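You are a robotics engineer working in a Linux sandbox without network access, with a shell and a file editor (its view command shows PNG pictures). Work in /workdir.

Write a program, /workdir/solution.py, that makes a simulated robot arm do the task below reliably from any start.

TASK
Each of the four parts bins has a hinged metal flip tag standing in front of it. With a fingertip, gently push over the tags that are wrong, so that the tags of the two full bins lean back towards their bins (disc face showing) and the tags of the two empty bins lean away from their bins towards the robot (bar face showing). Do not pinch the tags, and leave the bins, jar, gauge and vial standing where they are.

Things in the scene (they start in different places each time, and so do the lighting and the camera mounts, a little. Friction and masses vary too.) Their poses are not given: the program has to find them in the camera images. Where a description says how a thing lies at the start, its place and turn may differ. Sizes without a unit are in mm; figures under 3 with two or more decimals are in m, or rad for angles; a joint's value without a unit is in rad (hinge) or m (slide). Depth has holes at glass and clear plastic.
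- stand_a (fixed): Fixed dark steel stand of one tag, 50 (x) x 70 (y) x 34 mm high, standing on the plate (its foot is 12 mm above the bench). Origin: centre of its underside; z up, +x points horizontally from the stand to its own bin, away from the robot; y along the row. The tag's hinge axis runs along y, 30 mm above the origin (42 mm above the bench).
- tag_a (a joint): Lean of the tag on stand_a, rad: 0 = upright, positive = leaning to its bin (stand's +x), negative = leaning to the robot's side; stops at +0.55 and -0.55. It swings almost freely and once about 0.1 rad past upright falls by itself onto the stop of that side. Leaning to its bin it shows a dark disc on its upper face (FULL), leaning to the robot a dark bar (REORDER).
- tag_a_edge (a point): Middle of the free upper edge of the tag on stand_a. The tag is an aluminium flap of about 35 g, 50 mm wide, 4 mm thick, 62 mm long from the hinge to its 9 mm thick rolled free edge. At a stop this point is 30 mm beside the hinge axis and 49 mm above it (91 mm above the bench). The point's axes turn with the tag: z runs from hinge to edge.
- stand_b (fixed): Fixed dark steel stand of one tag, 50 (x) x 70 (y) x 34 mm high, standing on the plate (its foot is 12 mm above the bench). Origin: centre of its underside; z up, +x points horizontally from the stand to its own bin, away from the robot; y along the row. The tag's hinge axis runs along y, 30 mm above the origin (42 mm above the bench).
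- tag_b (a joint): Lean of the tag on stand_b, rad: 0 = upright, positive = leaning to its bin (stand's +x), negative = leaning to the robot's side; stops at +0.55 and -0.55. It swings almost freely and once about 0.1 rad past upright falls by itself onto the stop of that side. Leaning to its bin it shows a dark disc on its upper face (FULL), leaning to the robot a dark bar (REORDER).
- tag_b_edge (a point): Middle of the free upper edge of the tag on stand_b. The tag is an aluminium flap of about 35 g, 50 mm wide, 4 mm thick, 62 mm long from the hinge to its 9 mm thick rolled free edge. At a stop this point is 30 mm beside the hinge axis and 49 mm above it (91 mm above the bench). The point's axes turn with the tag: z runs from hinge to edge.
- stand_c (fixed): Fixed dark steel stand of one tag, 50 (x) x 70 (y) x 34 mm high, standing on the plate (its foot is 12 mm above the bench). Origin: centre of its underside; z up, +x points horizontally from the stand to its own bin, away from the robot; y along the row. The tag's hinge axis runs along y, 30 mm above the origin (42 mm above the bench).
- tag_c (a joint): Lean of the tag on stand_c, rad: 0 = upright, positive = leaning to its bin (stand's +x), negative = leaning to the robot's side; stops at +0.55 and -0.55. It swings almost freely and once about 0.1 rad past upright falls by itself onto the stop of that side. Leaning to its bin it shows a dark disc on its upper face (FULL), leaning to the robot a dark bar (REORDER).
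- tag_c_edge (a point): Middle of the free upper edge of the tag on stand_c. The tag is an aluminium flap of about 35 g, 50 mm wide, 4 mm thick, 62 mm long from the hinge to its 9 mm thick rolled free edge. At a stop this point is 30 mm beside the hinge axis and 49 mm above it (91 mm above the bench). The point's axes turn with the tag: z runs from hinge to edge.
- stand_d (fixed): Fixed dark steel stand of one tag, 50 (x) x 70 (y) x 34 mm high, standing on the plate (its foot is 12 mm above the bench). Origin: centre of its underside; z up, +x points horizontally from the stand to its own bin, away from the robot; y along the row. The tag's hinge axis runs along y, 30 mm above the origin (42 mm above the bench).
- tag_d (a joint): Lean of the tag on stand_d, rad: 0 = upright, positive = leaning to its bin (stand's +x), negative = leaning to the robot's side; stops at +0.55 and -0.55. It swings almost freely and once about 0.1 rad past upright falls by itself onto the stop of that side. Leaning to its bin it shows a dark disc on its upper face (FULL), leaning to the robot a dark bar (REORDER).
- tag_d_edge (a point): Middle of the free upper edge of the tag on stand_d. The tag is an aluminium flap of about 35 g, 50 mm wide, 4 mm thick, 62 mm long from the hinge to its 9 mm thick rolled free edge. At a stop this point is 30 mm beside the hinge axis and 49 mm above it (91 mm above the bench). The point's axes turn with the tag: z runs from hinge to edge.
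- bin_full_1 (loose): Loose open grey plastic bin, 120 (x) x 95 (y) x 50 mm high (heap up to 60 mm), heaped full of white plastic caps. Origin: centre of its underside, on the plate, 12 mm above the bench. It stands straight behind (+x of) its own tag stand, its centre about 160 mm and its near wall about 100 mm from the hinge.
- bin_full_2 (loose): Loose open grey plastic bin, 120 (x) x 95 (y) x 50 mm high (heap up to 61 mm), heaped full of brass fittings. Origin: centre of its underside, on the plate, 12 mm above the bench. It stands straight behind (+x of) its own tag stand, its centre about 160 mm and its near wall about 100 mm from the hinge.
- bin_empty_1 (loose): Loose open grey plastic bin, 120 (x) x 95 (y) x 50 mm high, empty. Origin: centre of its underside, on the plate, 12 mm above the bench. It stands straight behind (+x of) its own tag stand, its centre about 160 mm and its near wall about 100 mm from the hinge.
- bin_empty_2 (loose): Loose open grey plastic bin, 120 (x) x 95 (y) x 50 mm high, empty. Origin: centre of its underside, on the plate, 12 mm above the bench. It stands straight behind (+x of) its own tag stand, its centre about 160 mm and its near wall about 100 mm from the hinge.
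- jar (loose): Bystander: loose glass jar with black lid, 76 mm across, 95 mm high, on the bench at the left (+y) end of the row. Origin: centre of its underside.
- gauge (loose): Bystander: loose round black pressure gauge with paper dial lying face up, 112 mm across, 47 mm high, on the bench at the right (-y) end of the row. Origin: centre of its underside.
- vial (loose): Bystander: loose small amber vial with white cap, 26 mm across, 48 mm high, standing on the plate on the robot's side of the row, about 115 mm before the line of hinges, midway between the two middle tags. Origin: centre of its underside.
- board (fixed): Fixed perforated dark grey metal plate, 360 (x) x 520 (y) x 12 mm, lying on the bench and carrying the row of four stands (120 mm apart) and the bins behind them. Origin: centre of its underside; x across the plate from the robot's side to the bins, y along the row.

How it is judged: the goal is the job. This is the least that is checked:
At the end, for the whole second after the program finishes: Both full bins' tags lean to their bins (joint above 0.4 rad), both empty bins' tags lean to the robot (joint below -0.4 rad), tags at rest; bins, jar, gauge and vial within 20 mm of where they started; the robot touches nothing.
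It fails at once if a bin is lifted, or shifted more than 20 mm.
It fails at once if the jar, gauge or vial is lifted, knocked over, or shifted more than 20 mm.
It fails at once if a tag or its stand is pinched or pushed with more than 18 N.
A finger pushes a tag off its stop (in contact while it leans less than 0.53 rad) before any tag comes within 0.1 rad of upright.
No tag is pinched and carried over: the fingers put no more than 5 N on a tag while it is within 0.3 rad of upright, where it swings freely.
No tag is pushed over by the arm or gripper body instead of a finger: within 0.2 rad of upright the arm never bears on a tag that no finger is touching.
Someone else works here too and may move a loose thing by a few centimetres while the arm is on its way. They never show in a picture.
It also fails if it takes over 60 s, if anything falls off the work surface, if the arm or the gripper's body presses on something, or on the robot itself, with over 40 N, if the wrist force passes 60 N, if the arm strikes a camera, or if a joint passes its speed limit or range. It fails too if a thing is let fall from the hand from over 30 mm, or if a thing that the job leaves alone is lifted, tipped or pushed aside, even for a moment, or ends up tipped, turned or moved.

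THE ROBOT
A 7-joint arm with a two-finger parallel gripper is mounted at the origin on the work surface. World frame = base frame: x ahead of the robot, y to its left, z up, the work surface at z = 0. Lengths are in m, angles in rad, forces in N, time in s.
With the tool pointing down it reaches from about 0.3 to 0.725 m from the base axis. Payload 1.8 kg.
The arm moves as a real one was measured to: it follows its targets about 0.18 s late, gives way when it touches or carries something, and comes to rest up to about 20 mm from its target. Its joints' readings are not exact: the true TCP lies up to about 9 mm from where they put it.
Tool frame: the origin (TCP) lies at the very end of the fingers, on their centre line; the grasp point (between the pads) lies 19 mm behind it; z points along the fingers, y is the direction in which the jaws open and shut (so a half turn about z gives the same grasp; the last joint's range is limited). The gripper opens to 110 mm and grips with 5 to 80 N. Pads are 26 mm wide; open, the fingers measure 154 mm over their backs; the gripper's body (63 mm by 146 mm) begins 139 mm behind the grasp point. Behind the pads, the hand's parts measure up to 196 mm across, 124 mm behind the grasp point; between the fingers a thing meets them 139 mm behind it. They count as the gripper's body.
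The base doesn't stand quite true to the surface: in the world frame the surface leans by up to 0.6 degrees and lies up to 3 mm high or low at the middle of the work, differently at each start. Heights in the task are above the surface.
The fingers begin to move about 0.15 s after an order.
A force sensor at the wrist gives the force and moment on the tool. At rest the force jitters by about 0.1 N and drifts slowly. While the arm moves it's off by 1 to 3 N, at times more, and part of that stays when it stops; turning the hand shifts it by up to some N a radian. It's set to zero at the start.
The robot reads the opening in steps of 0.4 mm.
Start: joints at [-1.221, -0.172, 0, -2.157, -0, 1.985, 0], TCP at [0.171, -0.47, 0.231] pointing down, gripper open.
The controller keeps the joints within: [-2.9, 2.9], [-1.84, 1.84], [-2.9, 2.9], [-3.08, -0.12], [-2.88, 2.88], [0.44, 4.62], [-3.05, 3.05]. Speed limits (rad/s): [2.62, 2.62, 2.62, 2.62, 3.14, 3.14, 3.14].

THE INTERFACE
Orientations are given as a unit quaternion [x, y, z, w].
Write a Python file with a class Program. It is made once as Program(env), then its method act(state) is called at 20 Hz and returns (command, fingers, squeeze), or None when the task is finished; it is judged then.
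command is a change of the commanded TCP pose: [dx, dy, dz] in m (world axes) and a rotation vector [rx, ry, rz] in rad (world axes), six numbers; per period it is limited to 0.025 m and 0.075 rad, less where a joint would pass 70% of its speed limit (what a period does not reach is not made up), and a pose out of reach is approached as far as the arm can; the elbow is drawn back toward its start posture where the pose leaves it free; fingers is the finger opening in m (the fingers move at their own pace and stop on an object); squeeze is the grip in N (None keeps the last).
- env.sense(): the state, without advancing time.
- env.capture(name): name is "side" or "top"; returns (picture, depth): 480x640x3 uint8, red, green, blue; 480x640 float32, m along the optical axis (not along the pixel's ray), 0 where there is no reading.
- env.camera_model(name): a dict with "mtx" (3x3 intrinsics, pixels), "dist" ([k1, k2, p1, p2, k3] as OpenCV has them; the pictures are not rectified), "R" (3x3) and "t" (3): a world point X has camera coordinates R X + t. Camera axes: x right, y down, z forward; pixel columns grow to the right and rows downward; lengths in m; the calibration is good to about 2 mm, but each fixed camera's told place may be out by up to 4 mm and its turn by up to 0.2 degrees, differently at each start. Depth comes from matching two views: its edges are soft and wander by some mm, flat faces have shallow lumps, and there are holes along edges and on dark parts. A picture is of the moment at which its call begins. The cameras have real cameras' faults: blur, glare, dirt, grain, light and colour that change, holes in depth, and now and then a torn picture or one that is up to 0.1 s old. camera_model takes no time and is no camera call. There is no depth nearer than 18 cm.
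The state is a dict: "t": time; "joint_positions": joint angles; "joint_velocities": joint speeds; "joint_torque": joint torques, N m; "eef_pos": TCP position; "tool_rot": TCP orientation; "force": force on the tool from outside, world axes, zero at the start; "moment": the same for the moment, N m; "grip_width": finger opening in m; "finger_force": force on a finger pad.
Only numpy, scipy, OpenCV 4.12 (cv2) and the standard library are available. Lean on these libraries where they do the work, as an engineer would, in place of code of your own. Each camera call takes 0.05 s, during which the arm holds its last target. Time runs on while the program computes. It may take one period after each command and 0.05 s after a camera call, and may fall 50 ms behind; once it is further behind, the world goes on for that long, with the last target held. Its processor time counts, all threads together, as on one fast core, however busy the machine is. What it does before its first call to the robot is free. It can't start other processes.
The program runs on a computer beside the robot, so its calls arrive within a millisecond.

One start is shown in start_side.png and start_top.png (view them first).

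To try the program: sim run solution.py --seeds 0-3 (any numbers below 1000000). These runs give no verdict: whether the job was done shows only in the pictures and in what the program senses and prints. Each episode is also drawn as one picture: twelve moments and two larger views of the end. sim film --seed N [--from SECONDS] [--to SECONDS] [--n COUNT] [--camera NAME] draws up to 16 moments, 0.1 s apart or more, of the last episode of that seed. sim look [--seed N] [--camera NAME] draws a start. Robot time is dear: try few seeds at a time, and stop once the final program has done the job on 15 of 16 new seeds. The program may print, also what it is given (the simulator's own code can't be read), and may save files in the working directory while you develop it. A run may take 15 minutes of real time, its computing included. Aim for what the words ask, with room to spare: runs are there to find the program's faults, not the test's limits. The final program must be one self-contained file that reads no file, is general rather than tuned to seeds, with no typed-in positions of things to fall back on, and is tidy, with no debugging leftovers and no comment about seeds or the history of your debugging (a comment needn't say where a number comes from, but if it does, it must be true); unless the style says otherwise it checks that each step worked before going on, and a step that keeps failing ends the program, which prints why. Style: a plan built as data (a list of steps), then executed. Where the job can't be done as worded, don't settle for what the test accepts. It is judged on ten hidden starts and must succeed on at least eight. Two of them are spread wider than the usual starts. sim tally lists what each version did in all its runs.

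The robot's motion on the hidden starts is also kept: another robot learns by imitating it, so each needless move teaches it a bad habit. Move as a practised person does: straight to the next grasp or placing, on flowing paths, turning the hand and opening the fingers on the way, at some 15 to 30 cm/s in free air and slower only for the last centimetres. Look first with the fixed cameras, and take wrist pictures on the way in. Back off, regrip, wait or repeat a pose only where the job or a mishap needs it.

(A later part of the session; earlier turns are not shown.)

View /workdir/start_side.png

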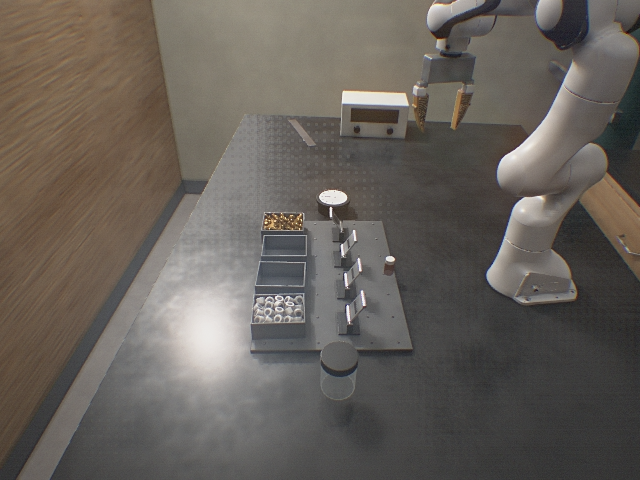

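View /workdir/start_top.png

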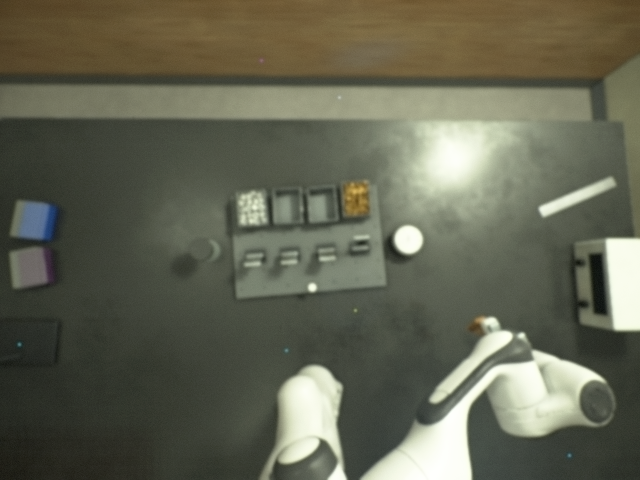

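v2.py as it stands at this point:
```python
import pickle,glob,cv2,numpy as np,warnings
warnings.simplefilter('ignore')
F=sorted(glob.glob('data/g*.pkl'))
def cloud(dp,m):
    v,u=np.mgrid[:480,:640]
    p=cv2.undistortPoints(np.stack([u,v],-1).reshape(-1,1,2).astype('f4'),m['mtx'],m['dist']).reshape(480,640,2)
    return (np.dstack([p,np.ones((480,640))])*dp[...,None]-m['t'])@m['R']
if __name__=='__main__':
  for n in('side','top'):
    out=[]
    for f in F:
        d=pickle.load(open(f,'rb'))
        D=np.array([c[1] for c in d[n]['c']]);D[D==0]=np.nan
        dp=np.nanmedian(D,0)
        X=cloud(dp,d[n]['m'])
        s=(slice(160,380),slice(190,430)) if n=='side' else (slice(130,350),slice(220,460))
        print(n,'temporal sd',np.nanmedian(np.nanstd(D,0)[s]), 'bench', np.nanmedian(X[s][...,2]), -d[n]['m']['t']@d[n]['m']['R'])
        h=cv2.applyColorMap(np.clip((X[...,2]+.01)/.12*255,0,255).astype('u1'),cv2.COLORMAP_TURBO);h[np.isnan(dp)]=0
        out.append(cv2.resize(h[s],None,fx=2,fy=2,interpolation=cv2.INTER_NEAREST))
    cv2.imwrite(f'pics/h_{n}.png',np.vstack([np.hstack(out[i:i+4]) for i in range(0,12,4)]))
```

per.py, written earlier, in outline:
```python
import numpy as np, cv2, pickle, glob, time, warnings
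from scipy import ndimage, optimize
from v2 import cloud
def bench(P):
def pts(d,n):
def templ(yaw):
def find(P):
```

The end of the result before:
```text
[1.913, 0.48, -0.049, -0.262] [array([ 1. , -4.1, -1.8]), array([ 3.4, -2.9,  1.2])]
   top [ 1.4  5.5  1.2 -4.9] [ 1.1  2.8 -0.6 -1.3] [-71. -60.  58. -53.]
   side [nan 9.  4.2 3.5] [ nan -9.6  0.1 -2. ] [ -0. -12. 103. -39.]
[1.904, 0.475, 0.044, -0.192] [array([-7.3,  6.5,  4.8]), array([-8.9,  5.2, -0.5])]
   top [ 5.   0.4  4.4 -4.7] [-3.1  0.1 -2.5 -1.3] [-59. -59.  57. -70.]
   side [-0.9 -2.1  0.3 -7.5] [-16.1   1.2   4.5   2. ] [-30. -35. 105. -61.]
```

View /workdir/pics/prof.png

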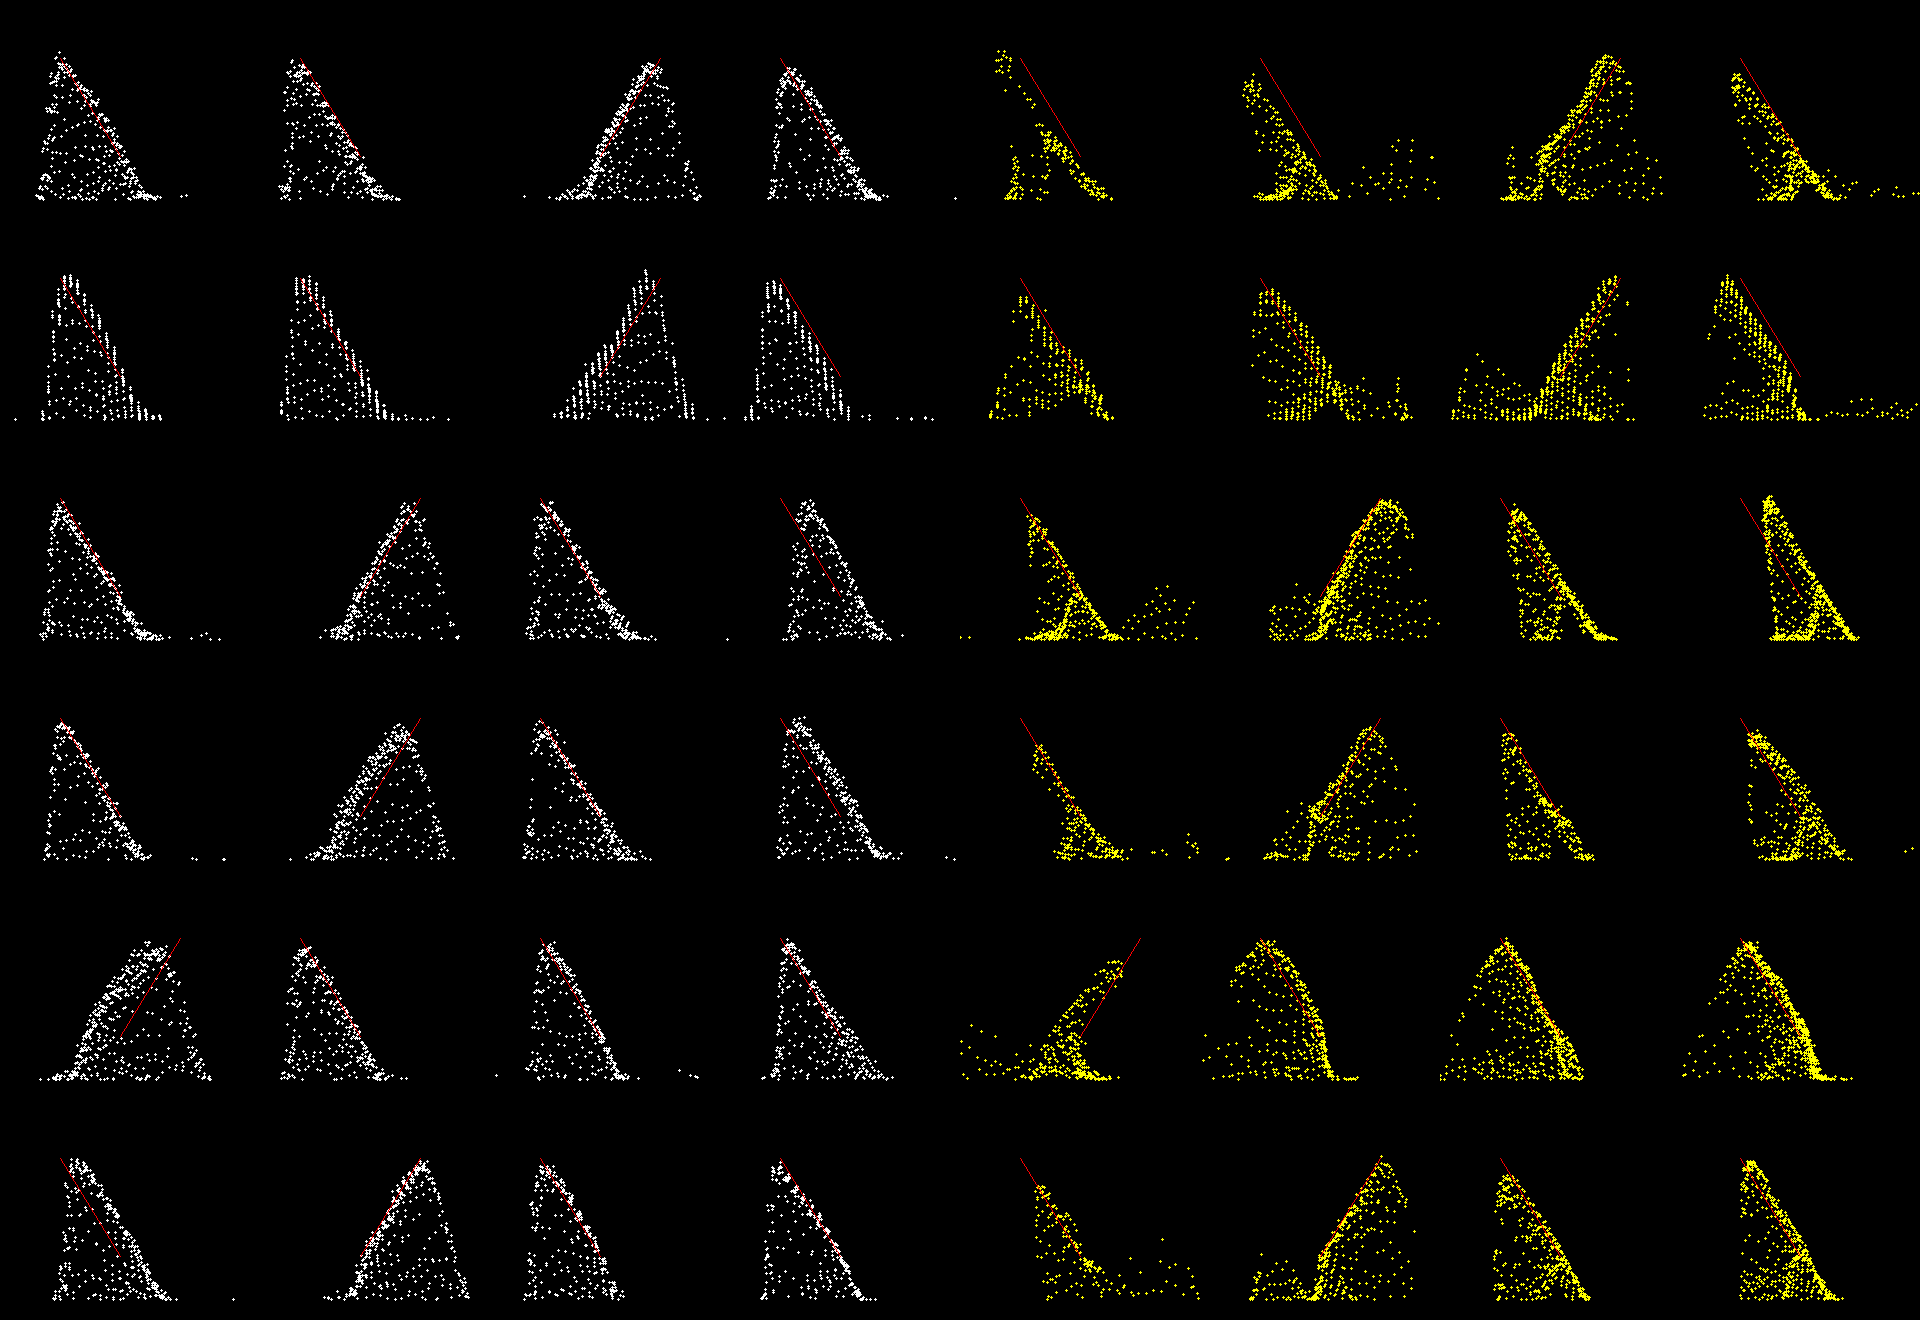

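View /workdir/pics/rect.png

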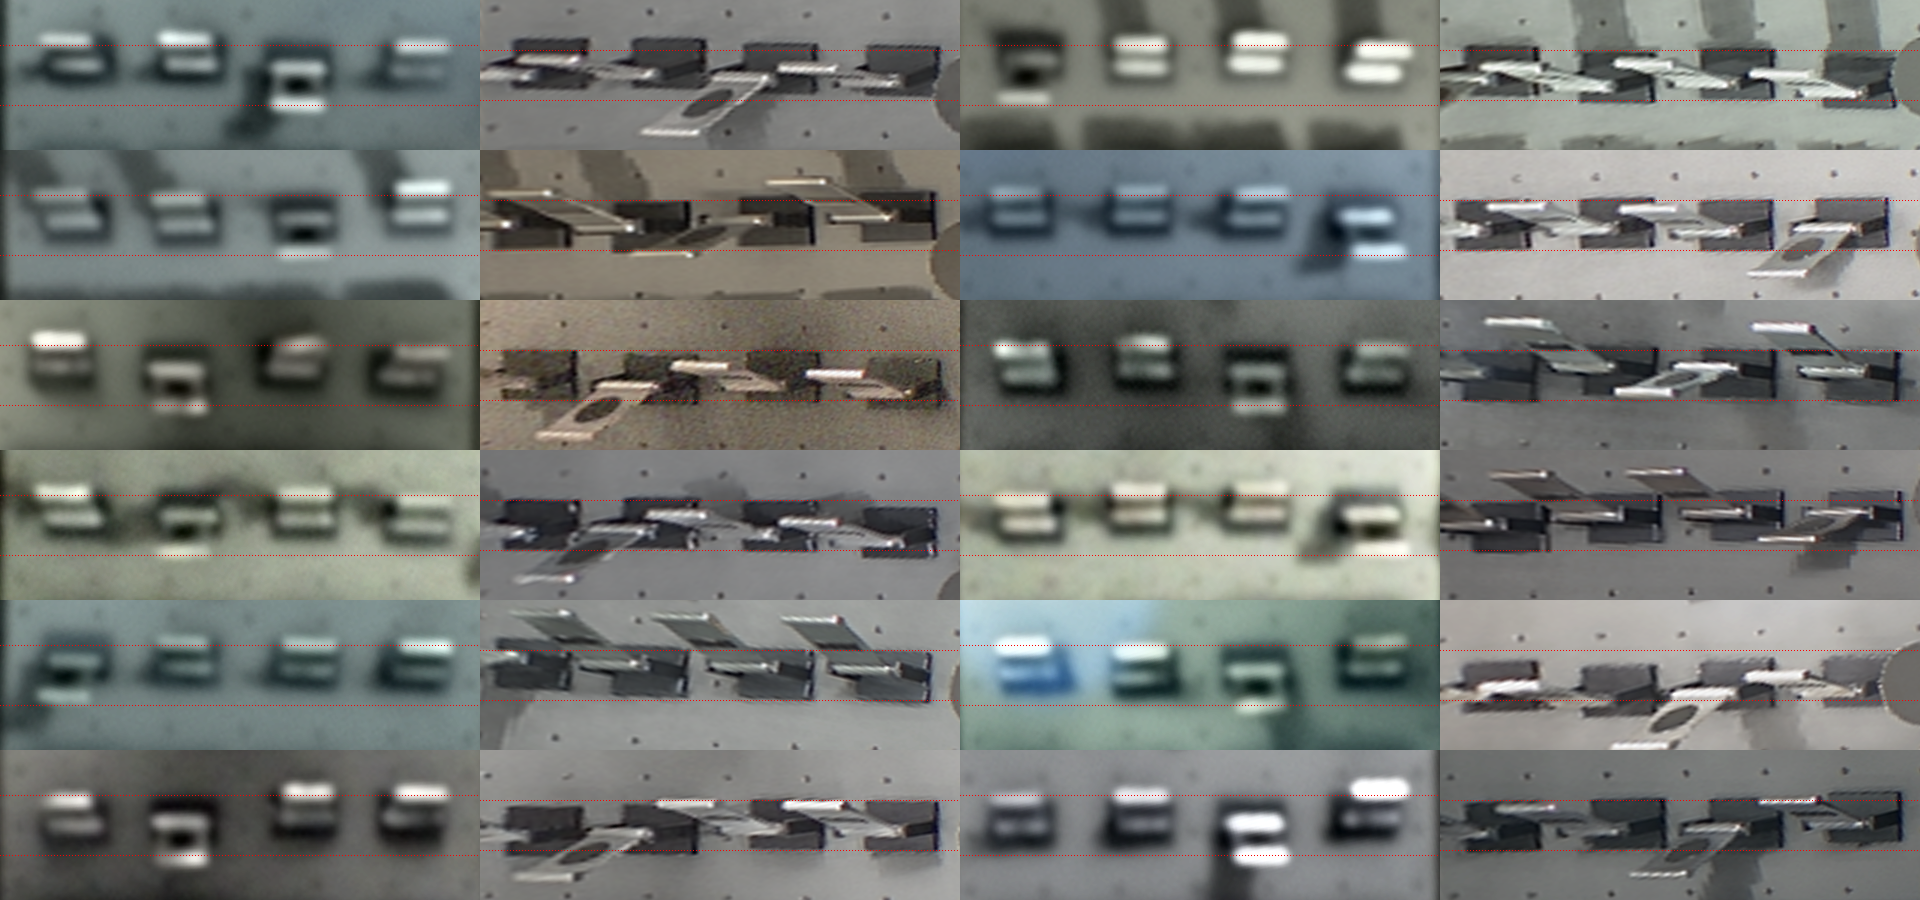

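```bash
cd /workdir; cat > probe.py <<'E'
import numpy as np, pickle, time, sys
sys.path.insert(0,'/workdir')
from scipy.interpolate import PchipInterpolator
from scipy.spatial.transform import Rotation as R
class Program:
    def __init__(s, env):
        s.env=env;s.log=[];s.f=None;s.shots=[];s.k=[3.9,7.9]
    def act(s, st):
        e=s.env
        if s.f is None:
            p=st['eef_pos']
            s.shots.append((st,[e.capture('side') for _ in range(2)],[e.capture('top')]))
            W=[p,p,[.44,-.12,.17],[.44,-.12,.13],[.44,-.12,.13],[.51,-.12,.13],[.51,-.12,.13],[.51,-.12,.17],[.56,.1,.17],[.56,.1,.13],[.56,.1,.13]]
            s.f=PchipInterpolator([0,.3,2.6,3.1,4.2,5.1,5.5,5.9,6.9,7.3,8.3],np.array(W))
            s.last=p.copy();s.r=(R.from_euler('ZX',[-np.pi/2,np.pi])*R.from_quat(st['tool_rot']).inv()).as_rotvec();s.a=0
        t=st['t']
        if s.k and t>s.k[0]:
            s.k.pop(0);s.shots.append((st,[e.capture('side') for _ in range(2)],[e.capture('top')]))
        if t>8.2:
            pickle.dump(dict(log=s.log,shots=s.shots,m={n:e.camera_model(n) for n in('side','top')}),open('/workdir/data/p%d.pkl'%(time.time_ns()//1000000),'wb'));return None
        c=s.f(t);d=c-s.last;s.last=c;a=np.clip((t-.3)/2,0,1);dr=s.r*(a-s.a);s.a=a
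        s.log.append((st,c))
        return np.r_[d,dr],0.,5.
E
sim run probe.py --seeds 0-2; cat > v4.py <<'E'
import pickle,glob,numpy as np,cv2
from v2 import cloud
from scipy.spatial.transform import Rotation as R
np.set_printoptions(precision=1,suppress=True,linewidth=200)
rows=[]
for k,f in enumerate(sorted(glob.glob('data/p*.pkl'))):
    d=pickle.load(open(f,'rb'));m=d['m']['side']
    for st,c in d['log'][::(2 if k==0 else 8)]:
        print('%.2f'%st['t'],c*1000,(st['eef_pos']-c)*1000,st['force'],'%.1f'%(st['grip_width']*1000),R.from_quat(st['tool_rot']).as_euler('ZYX',degrees=True))
    ims=[]
    for st,S,T in d['shots'][1:]:
        p=st['eef_pos']
        x,z=np.meshgrid(np.arange(-.06,.06,.00033),np.arange(.17,-.03,-.00033))
        W=np.stack([p[0]+x,p[1]+0*x,p[2]+z],-1)
        uv=cv2.projectPoints(W.reshape(-1,3),cv2.Rodrigues(m['R'])[0],m['t'],m['mtx'],m['dist'])[0].reshape(*x.shape,2).astype('f4')
        o=cv2.remap(S[0][0][:,:,::-1].copy(),uv,None,cv2.INTER_CUBIC)
        X=cloud(S[0][1],m);h=cv2.applyColorMap(np.clip((X[...,1]-p[1]+.06)/.12*255,0,255).astype('u1'),cv2.COLORMAP_TURBO)
        h=cv2.remap(h,uv,None,cv2.INTER_NEAREST)
        for i in(o,h): i[515,::3]=255;i[::3,182]=255
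        ims+=[o,h]
    rows.append(np.hstack(ims))
cv2.imwrite('pics/fing.png',np.vstack(rows))
E
python3 v4.py; ls pics
```

View /workdir/pics/fing.png

```text
seed 0: ran (9.55 s)
  peaks (forces smoothed over 0.04 s; joint_speed as a share of its limit): {'wrist_N': 1.91, 'joint_speed': 0.23}
seed 1: ran (9.55 s)
  peaks (forces smoothed over 0.04 s; joint_speed as a share of its limit): {'wrist_N': 1.87, 'joint_speed': 0.23}
seed 2: ran (9.55 s)
  peaks (forces smoothed over 0.04 s; joint_speed as a share of its limit): {'wrist_N': 1.89, 'joint_speed': 0.23}
seed 0 drawn, picture: /workdir/pics/film_15_0.png
seed 1 drawn, picture: /workdir/pics/film_15_1.png
seed 2 drawn, picture: /workdir/pics/film_15_2.png
3 run
0.00 [ 170.9 -468.5  228.1] [0. 0. 0.] [0. 0. 0.] 110.6 [-70.    0.4 180. ]
0.25 [ 170.9 -468.5  228.1] [-0. -0. -0.] [-0.  -0.1 -0. ] 110.6 [-70.    0.3 180. ]
0.35 [ 171.3 -468.   228.1] [-0.4 -0.5  0. ] [0. 0. 0.] 101.4 [-70.    0.3 180. ]
0.45 [ 174.2 -464.3  227.8] [-3.4 -4.3  0.3] [ 0.  -0.1  0.1] 65.1 [ -70.     0.4 -180. ]
0.55 [ 179.8 -457.1  227.3] [ -8.9 -11.5   0.9] [-0.2 -0.2 -0.1] 23.7 [-70.1   0.3 180. ]
0.65 [ 187.7 -446.8  226.5] [-16.  -20.9   1. ] [-0.7 -0.1  0.4] 3.0 [-70.7   0.4 180. ]
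0.75 [ 197.8 -433.7  225.4] [-22.5 -30.5   0.3] [-1.3 -0.8  0.2] 0.4 [-71.6   0.6 179.9]
0.85 [ 209.7 -418.3  224.1] [-27.5 -38.7  -0.7] [-0.4 -1.3  0. ] 0.4 [-72.5   0.9 179.7]
0.95 [ 223.2 -400.7  222.5] [-31.2 -45.1  -0.9] [-0.8 -1.2 -0.6] 0.4 [-73.4   1.2 179.5]
1.05 [ 238.1 -381.5  220.8] [-33.9 -49.7  -0.2] [-0.4 -0.5 -0.2] 0.4 [-74.3   1.3 179.2]
1.15 [ 254.  -360.9  218.7] [-35.8 -52.7   1. ] [ 0.1 -0.5 -0.2] 0.4 [-75.2   1.4 179.1]
1.25 [ 270.7 -339.3  216.5] [-37.3 -54.6   2.4] [-0.5 -0.4  0.2] 0.4 [-76.2   1.4 179. ]
1.35 [ 288.  -316.9  214.1] [-38.8 -55.4   3.7] [-0.6  0.2 -1. ] 0.4 [-77.1   1.4 178.9]
1.45 [ 305.5 -294.3  211.5] [-39.6 -55.8   4.6] [-0.3 -0.9 -0.2] 0.4 [-78.1   1.4 178.9]
1.55 [ 323.  -271.6  208.7] [-40.  -55.6   5.3] [-0.3  0.4  0. ] 0.4 [-79.1   1.3 178.8]
1.65 [ 340.2 -249.3  205.7] [-39.9 -54.6   5.8] [0.4 0.6 0.2] 0.4 [-80.    1.2 178.7]
1.75 [ 356.9 -227.6  202.6] [-39.5 -53.    6.2] [-0.1  0.7 -0.5] 0.4 [-81.    1.  178.6]
1.85 [ 372.8 -207.   199.2] [-38.6 -50.8   6.6] [ 0.5 -0.1 -0.4] 0.4 [-82.    0.8 178.6]
1.95 [ 387.7 -187.8  195.8] [-37.2 -48.    7. ] [ 1.4  0.2 -0.8] 0.4 [-83.    0.6 178.5]
2.05 [ 401.2 -170.3  192.1] [-36.  -44.5   8. ] [ 1.2  0.2 -0.2] 0.4 [-84.    0.3 178.5]
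2.15 [ 413.1 -154.8  188.4] [-34.7 -40.3   9.7] [-0.2  0.9 -0.3] 0.4 [-85.   -0.1 178.6]
2.25 [ 423.2 -141.8  184.5] [-32.7 -35.6  10.8] [0.4 0.3 0.7] 0.4 [-86.1  -0.5 178.7]
2.35 [ 431.2 -131.5  180.5] [-30.2 -30.   10.6] [ 0.4  0.3 -0.5] 0.4 [-87.1  -0.8 178.7]
2.45 [ 436.7 -124.3  176.4] [-26.7 -23.2   9.7] [ 0.1  1.  -0.3] 0.4 [-88.1  -0.8 178.8]
2.55 [ 439.6 -120.5  172.1] [-21.7 -15.1   8.9] [ 0.3  0.5 -0.2] 0.4 [-88.8  -0.7 178.9]
2.65 [ 440.  -120.   167.1] [-15.5  -6.4   9.6] [ 0.6  0.5 -0.2] 0.4 [-89.2  -0.4 179. ]
2.75 [ 440.  -120.   158.2] [-10.7  -0.3  14.1] [ 0.4  0.7 -0.4] 0.4 [-89.3  -0.1 179.1]
2.85 [ 440.  -120.   147.3] [-7.6  3.3 20.6] [ 0.1 -0.   0.1] 0.4 [-89.4   0.1 179.2]
2.95 [ 440.  -120.   137.3] [-4.7  4.  25.4] [0.6 0.4 0.9] 0.4 [-89.5   0.3 179.3]
3.05 [ 440.  -120.   130.9] [-3.2  3.1 23.6] [ 0.6 -0.3  0.6] 0.4 [-89.6   0.4 179.4]
3.15 [ 440. -120.  130.] [-3.2  2.4 14.2] [ 0.2 -0.3 -0.6] 0.4 [-89.6   0.5 179.4]
3.25 [ 440. -120.  130.] [-4.   2.6  4.8] [ 0.1 -0.2 -0.6] 0.4 [-89.7   0.6 179.2]
3.35 [ 440. -120.  130.] [-4.6  3.1 -0.4] [-0.2 -0.3 -0.7] 0.4 [-89.7   0.8 179. ]
3.45 [ 440. -120.  130.] [-4.5  3.3 -1.7] [-0.2 -0.1 -0.4] 0.4 [-89.7   0.8 178.9]
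3.55 [ 440. -120.  130.] [-4.3  3.4 -1.4] [-0.3  0.1 -0.2] 0.4 [-89.7   0.8 179. ]
3.65 [ 440. -120.  130.] [-4.1  3.4 -0.9] [-0.3  0.1 -0.2] 0.4 [-89.7   0.8 179. ]
3.75 [ 440. -120.  130.] [-4.   3.5 -0.6] [-0.2  0.2 -0.5] 0.4 [-89.6   0.7 179. ]
3.85 [ 440. -120.  130.] [-3.9  3.4 -0.3] [-0.2 -0.  -0.2] 0.4 [-89.6   0.7 179.1]
3.95 [ 440. -120.  130.] [-3.9  3.3  0. ] [-0.2  0.1 -0.3] 0.4 [-89.6   0.7 179.1]
4.20 [ 440. -120.  130.] [-3.7  3.3  0.6] [-0.2  0.3 -0.1] 0.4 [-89.6   0.7 179.1]
4.30 [ 442.4 -120.   130. ] [-6.   3.2  0.7] [-0.1  0.2 -0.2] 0.4 [-89.6   0.7 179.1]
4.40 [ 448.8 -120.   130. ] [-12.5   3.1   0.9] [-0.3  0.1 -0.3] 0.4 [-89.7   0.6 179.2]
4.50 [ 458.1 -120.   130. ] [-21.5   3.    0.7] [-0.3 -0.  -0.1] 0.4 [-89.7   0.6 179.2]
4.60 [ 469.2 -120.   130. ] [-30.5   3.1   0.2] [-0.6  0.1 -0.3] 0.4 [-89.7   0.4 179.2]
4.70 [ 480.8 -120.   130. ] [-36.5   3.5   0.4] [-0.9 -0.1 -0. ] 0.4 [-89.6   0.3 179.3]
4.80 [ 491.9 -120.   130. ] [-38.2   3.9   1.1] [-0.8 -0.  -0.5] 0.4 [-89.6   0.2 179.4]
4.90 [ 501.2 -120.   130. ] [-35.8   4.    1.7] [ 0.  -0.1  0.1] 0.4 [-89.6   0.1 179.6]
5.00 [ 507.6 -120.   130. ] [-29.8   4.    1.6] [ 0.3 -0.2 -0.1] 0.4 [-89.6   0.1 179.8]
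5.10 [ 510. -120.  130.] [-20.8   3.9   0.8] [-0.3  0.1 -0.4] 0.4 [-89.6   0.2 179.9]
5.20 [ 510. -120.  130.] [-11.6   3.8  -0.5] [ 0.4 -0.5 -0.3] 0.4 [ -89.6    0.3 -180. ]
5.30 [ 510. -120.  130.] [-6.   3.6 -2. ] [ 1.   0.  -0.5] 0.4 [ -89.6    0.4 -180. ]
5.40 [ 510. -120.  130.] [-3.6  3.3 -3. ] [ 0.2  0.3 -0.6] 0.4 [ -89.6    0.5 -180. ]
5.50 [ 510. -120.  130.] [-3.2  3.  -3.4] [ 0.  -0.1 -0.3] 0.4 [-89.6   0.5 180. ]
5.60 [ 510.  -120.   136.2] [-3.1  2.9 -9.5] [-0.1 -0.1 -0.2] 0.4 [-89.6   0.5 180. ]
5.70 [ 510. -120.  150.] [ -2.8   3.  -23.1] [-0.3 -0.  -0.5] 0.4 [ -89.6    0.5 -180. ]
5.80 [ 510.  -120.   163.7] [ -1.    2.6 -34.7] [-0.1  0.2 -1. ] 0.4 [ -89.6    0.4 -179.8]
5.90 [ 510. -120.  170.] [  0.8   2.2 -34.6] [-0.  -0.7 -0.8] 0.4 [ -89.6    0.5 -179.9]
6.00 [ 511.4 -113.8  170. ] [  1.3  -4.8 -23.3] [ 0.8  0.6 -0.1] 0.4 [ -89.6    0.4 -180. ]
6.10 [515.2 -97.1 170. ] [ -0.7 -22.2 -12. ] [ 0.3 -0.   0.9] 0.4 [ -89.6    0.2 -179.8]
6.20 [520.8 -72.5 170. ] [ -4.9 -44.1  -5.5] [-0.  -1.5  1. ] 0.4 [ -89.6    0.1 -179.6]
6.30 [527.6 -42.6 170. ] [ -9.6 -63.4  -4.2] [-0.8 -2.2  0.3] 0.4 [ -89.7    0.1 -179.5]
6.40 [535. -10. 170.] [-13.5 -75.9  -4.3] [-0.4 -1.8 -0.6] 0.4 [ -89.7    0.1 -179.6]
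6.50 [542.4  22.6 170. ] [-16.3 -79.4  -4. ] [-1.2 -1.5 -0.7] 0.4 [ -89.6    0.1 -179.5]
6.60 [549.2  52.5 170. ] [-17.4 -74.5  -3.2] [-0.4 -0.9 -0.4] 0.4 [ -89.5    0.1 -179.4]
6.70 [554.8  77.1 170. ] [-17.2 -63.1  -2.3] [1.4 0.4 0.5] 0.4 [ -89.5    0.3 -179.4]
6.80 [558.6  93.8 170. ] [-15.4 -47.   -1.6] [-0.3  0.8 -0.4] 0.4 [ -89.4    0.3 -179.3]
6.90 [560. 100. 170.] [-11.9 -26.1  -1.5] [-0.3  1.2  1.4] 0.4 [ -89.3    0.3 -179.3]
7.00 [560.  100.  163.8] [-7.7 -6.7  4.2] [ 0.1  1.8 -0. ] 0.4 [ -89.3    0.4 -179.4]
7.10 [560. 100. 150.] [-4.6  3.7 16.9] [0.3 1.9 0.8] 0.4 [ -89.3    0.5 -179.5]
7.20 [560.  100.  136.2] [-4.3  5.7 26.9] [0.2 1.2 0.6] 0.4 [ -89.4    0.5 -179.8]
7.30 [560. 100. 130.] [-5.9  3.2 25.7] [-0.1 -0.3  0.4] 0.4 [-89.5   0.4 179.5]
7.40 [560. 100. 130.] [-5.7  0.7 14.9] [ 0.1 -0.1  0.5] 0.4 [-89.6   0.3 179.1]
7.50 [560. 100. 130.] [-5.8 -0.3  3.9] [ 0.2  0.1 -0.7] 0.4 [-89.7   0.4 178.7]
7.60 [560. 100. 130.] [-6.1 -0.2 -2.3] [ 0.5  0.2 -1.1] 0.4 [-89.7   0.4 178.4]
7.70 [560. 100. 130.] [-6.1  0.2 -3.8] [ 0.1  0.2 -0.4] 0.4 [-89.6   0.4 178.4]
7.80 [560. 100. 130.] [-5.8  0.6 -3.8] [ 0.4  0.5 -0. ] 0.4 [-89.6   0.3 178.4]
7.90 [560. 100. 130.] [-5.7  0.7 -3.9] [ 0.4  0.4 -0.2] 0.4 [-89.6   0.3 178.4]
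8.15 [560. 100. 130.] [-5.6  0.1 -4.2] [ 0.3  0.3 -0.1] 0.4 [-89.6   0.1 178.5]
0.00 [ 171.  -468.5  228.1] [0. 0. 0.] [0. 0. 0.] 110.6 [-70.    0.3 180. ]
0.55 [ 179.8 -457.1  227.3] [ -8.9 -11.4   0.9] [-0.1 -0.2  0.3] 23.7 [-70.1   0.3 180. ]
0.95 [ 223.3 -400.8  222.5] [-31.3 -45.1  -0.9] [-0.5 -0.8  0.2] 0.4 [-73.4   1.2 179.5]
1.35 [ 288.  -316.9  214.1] [-38.8 -55.4   3.7] [-0.8 -0.6 -0.6] 0.4 [-77.1   1.4 178.9]
1.75 [ 356.9 -227.6  202.6] [-39.5 -53.    6.2] [-0.  -1.1 -0.3] 0.4 [-81.    1.  178.6]
2.15 [ 413.1 -154.8  188.4] [-34.7 -40.3   9.7] [-0.1 -0.1  0.1] 0.4 [-85.1  -0.1 178.6]
2.55 [ 439.6 -120.5  172.1] [-21.7 -15.1   9. ] [-0.3  0.3  0.1] 0.4 [-88.8  -0.7 178.9]
2.95 [ 440.  -120.   137.3] [-4.8  4.  25.4] [ 0.1 -0.1  0.5] 0.4 [-89.5   0.3 179.3]
3.35 [ 440. -120.  130.] [-4.7  3.1 -0.5] [ 0.4 -0.5 -0.4] 0.4 [-89.7   0.8 179. ]
3.75 [ 440. -120.  130.] [-4.   3.5 -0.6] [ 0.  -0.3  0.4] 0.4 [-89.7   0.7 179. ]
4.30 [ 442.4 -120.   130. ] [-6.   3.2  0.8] [ 0.3 -0.4  0.4] 0.4 [-89.7   0.7 179.1]
4.70 [ 480.8 -120.   130. ] [-36.6   3.5   0.4] [-0.6 -0.6  0.4] 0.4 [-89.7   0.3 179.3]
5.10 [ 510. -120.  130.] [-20.8   3.9   0.8] [ 0.7 -0.7 -0.6] 0.4 [-89.6   0.2 179.9]
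5.50 [ 510. -120.  130.] [-3.2  3.1 -3.4] [-0.4 -0.2  0.1] 0.4 [-89.6   0.5 180. ]
5.90 [ 510. -120.  170.] [  0.7   2.2 -34.6] [-0.1 -0.3 -0.9] 0.4 [ -89.6    0.5 -179.9]
6.30 [527.6 -42.6 170. ] [ -9.7 -63.4  -4.2] [ 0.4 -2.5  0.1] 0.4 [ -89.7    0.1 -179.5]
6.70 [554.8  77.1 170. ] [-17.2 -63.   -2.2] [ 0.5  0.7 -0.8] 0.4 [ -89.5    0.3 -179.4]
7.10 [560. 100. 150.] [-4.7  3.8 16.9] [0.2 1.2 0.7] 0.4 [ -89.3    0.5 -179.5]
7.50 [560. 100. 130.] [-5.8 -0.3  4. ] [ 0.1 -0.4 -1. ] 0.4 [-89.7   0.4 178.7]
7.90 [560. 100. 130.] [-5.7  0.7 -3.9] [-0.3 -0.3 -0.3] 0.4 [-89.6   0.3 178.4]
0.00 [ 170.9 -468.5  228.1] [0. 0. 0.] [0. 0. 0.] 110.6 [ -70.     0.3 -180. ]
0.55 [ 179.8 -457.1  227.3] [ -8.8 -11.4   0.9] [-0.1  0.   0.3] 23.7 [ -70.1    0.3 -180. ]
0.95 [ 223.3 -400.7  222.5] [-31.2 -45.1  -0.9] [-0.4 -0.2 -0.1] 0.4 [-73.4   1.2 179.5]
1.35 [ 288.  -316.9  214.1] [-38.7 -55.4   3.7] [-0.3 -0.2  0.3] 0.4 [-77.1   1.4 178.9]
1.75 [ 356.9 -227.6  202.5] [-39.5 -53.    6.2] [-0.3  0.3 -0.4] 0.4 [-81.    1.  178.6]
2.15 [ 413.1 -154.8  188.4] [-34.7 -40.3   9.7] [ 0.3  1.4 -0.1] 0.4 [-85.1  -0.1 178.6]
2.55 [ 439.6 -120.5  172.1] [-21.7 -15.1   9. ] [ 0.3  1.  -0.3] 0.4 [-88.8  -0.7 178.9]
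2.95 [ 440.  -120.   137.3] [-4.7  4.  25.4] [-0.5  0.3  0.9] 0.4 [-89.5   0.3 179.3]
3.35 [ 440. -120.  130.] [-4.7  3.1 -0.5] [-0.5 -0.1 -0.8] 0.4 [-89.7   0.8 179. ]
3.75 [ 440. -120.  130.] [-4.   3.4 -0.5] [ 0.3  0.5 -0.3] 0.4 [-89.7   0.7 179. ]
4.30 [ 442.4 -120.   130. ] [-6.1  3.2  0.7] [-0.2  0.6 -0.3] 0.4 [-89.7   0.7 179.1]
4.70 [ 480.8 -120.   130. ] [-36.6   3.5   0.4] [-0.6 -0.2 -0.4] 0.4 [-89.7   0.3 179.3]
5.10 [ 510. -120.  130.] [-20.8   3.9   0.8] [0.5 0.6 0.2] 0.4 [-89.6   0.2 179.9]
5.50 [ 510. -120.  130.] [-3.1  3.1 -3.4] [-0.  -0.1  0.1] 0.4 [-89.6   0.5 180. ]
5.90 [ 510. -120.  170.] [  0.8   2.2 -34.5] [-0.5  0.6 -1.1] 0.4 [ -89.6    0.5 -179.9]
6.30 [527.6 -42.6 170. ] [ -9.6 -63.4  -4.1] [-0.2 -1.6 -0.1] 0.4 [ -89.7    0.1 -179.5]
6.70 [554.8  77.1 170. ] [-17.2 -63.   -2.2] [-1.3 -1.   0.6] 0.4 [ -89.5    0.3 -179.4]
7.10 [560. 100. 150.] [-4.6  3.7 16.8] [-0.   1.7  0.7] 0.4 [ -89.3    0.5 -179.5]
7.50 [560. 100. 130.] [-5.8 -0.3  4. ] [ 0.  -0.1 -0.3] 0.4 [-89.7   0.4 178.7]
7.90 [560. 100. 130.] [-5.7  0.7 -3.9] [0.3 0.1 0.1] 0.4 [-89.6   0.3 178.4]
all_side.png
all_top.png
d.png
film_15_0.png
film_15_1.png
film_15_2.png
fing.png
h_side.png
h_top.png
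prof.png
rect.png
```

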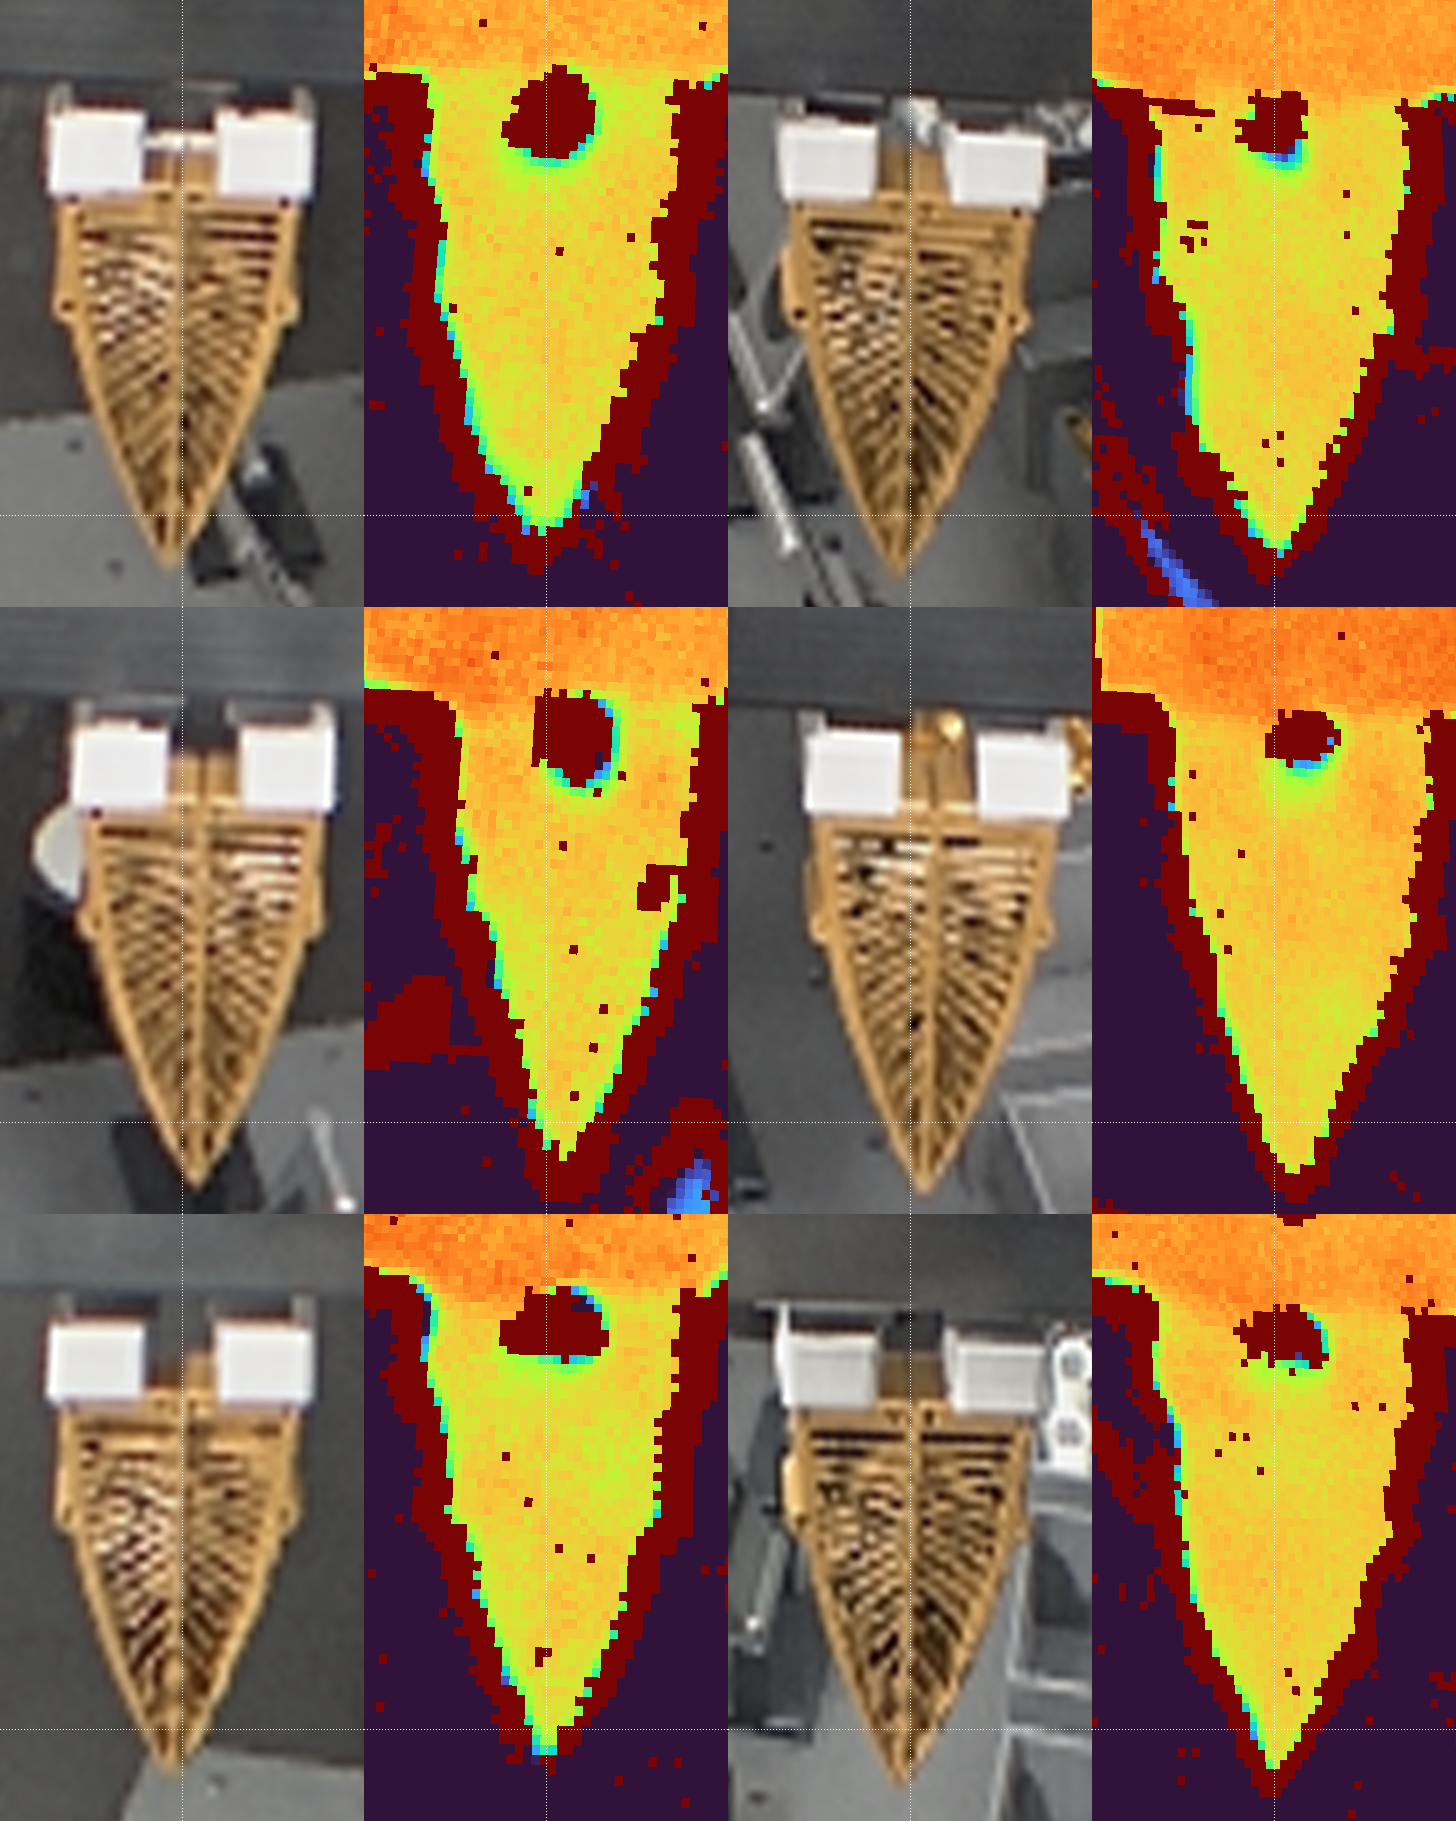

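```bash
cd /workdir; cat > v5.py <<'E'
import pickle,glob,numpy as np,cv2
from v2 import cloud
from per import bench
from scipy.spatial.transform import Rotation as R
np.set_printoptions(precision=1,suppress=True,linewidth=200)
for k,f in enumerate(sorted(glob.glob('data/p*.pkl'))):
    d=pickle.load(open(f,'rb'));m=d['m']['side']
    for st,S,T in d['shots'][1:]:
      for im,dp in S:
        p=st['eef_pos'];P=cloud(dp,m)[dp>0];c=bench(P[(P[:,0]>.15)&(P[:,0]<.95)&(abs(P[:,1])<.6)])
        L=R.from_quat(st['tool_rot']).inv().apply(P-p)*[-1,-1,-1]
        Q=L[(abs(L[:,0])<.04)&(abs(L[:,1])<.06)&(L[:,2]>-.025)&(L[:,2]<.15)]
        print(k,'bench',round(1000*c@[*p[:2],1],1),'low',np.sort(Q[:,2])[[0,3,10]]*1000,*[np.r_[np.median(q[:,:2],0),np.ptp(q[:,1])]*1000 for q in[Q[(Q[:,2]>a)&(Q[:,2]<a+.02)] for a in(0,.02,.04,.06,.1)]])
E
python3 v5.py
```

View /workdir/pics/film_15_0.png

```text
0 bench -0.7 low [-13.2 -11.8  -2.2] [ 4.8 -3.1 37.9] [11.6 -2.7 45. ] [13.4 -1.7 74.4] [15.8 -0.3 73.6] [15.2 -1.3 82.9]
0 bench -0.3 low [-16.8 -13.   -0.9] [ 6.7 -3.  35.2] [13.1 -2.6 51.3] [15.2 -1.2 60.2] [13.9 -2.9 76.8] [14.3 -1.2 81.7]
0 bench 0.6 low [-22.5 -12.9  -2.5] [12.5 -1.8 37.6] [14.3 -5.  52. ] [14.9 -5.5 77.6] [16.1  0.2 75.9] [13.2 -0.6 83. ]
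0 bench 1.0 low [-12.1  -5.4   2.1] [10.7 -3.7 33.8] [13.7 -3.9 49. ] [14.9 -5.7 63.3] [15.3 -1.8 74.9] [12.8 -2.5 86.5]
1 bench -5.0 low [-15.8  -6.9   2.1] [10.3  8.9 30.3] [13.9  6.9 53. ] [12.2  7.8 65.6] [13.9  8.5 75.4] [18.5  7.2 76. ]
1 bench -5.1 low [-24.9 -10.9   0.2] [10.9  6.3 38.6] [12.3  7.1 52.4] [13.1  7.6 56.8] [15.2  9.7 75.1] [17.7  7.3 76. ]
1 bench -2.6 low [-12.2  -5.6   1.3] [13.8  2.6 32.2] [13.4  4.2 51.9] [14.1  6.2 61.4] [17.4  6.2 72.9] [18.3  3.9 84.9]
1 bench -2.8 low [-14.1  -7.8   1. ] [15.4  4.2 33. ] [14.9  6.5 52.1] [15.1  5.1 66.5] [17.7  3.3 74.6] [18.5  0.7 82.8]
2 bench 0.9 low [-20.3  -6.1   3.9] [ 6.6 -0.1 30.7] [11.5  2.8 50. ] [14.9  0.7 62.4] [15.2  3.6 69.6] [13.1 -0.9 84.9]
2 bench 0.8 low [-18.2 -13.1  -1.2] [ 6.7 -5.4 36.9] [13.4 -4.9 43.9] [17.6  0.7 59.2] [17.1 -0.3 70.2] [13.6  1.5 81.5]
2 bench -0.7 low [-18.5 -11.6  -0.8] [12.2 -0.9 26.4] [14.2 -2.5 47.2] [16.  -1.5 56.4] [16.7 -2.6 66.9] [15.4  2.2 81.6]
2 bench -0.5 low [-4.2  0.1  4.4] [10.8 -2.3 34.8] [12.3 -2.  49.9] [13.3 -4.5 57.8] [15.  -0.3 73.2] [15.9  2.4 79.8]
```

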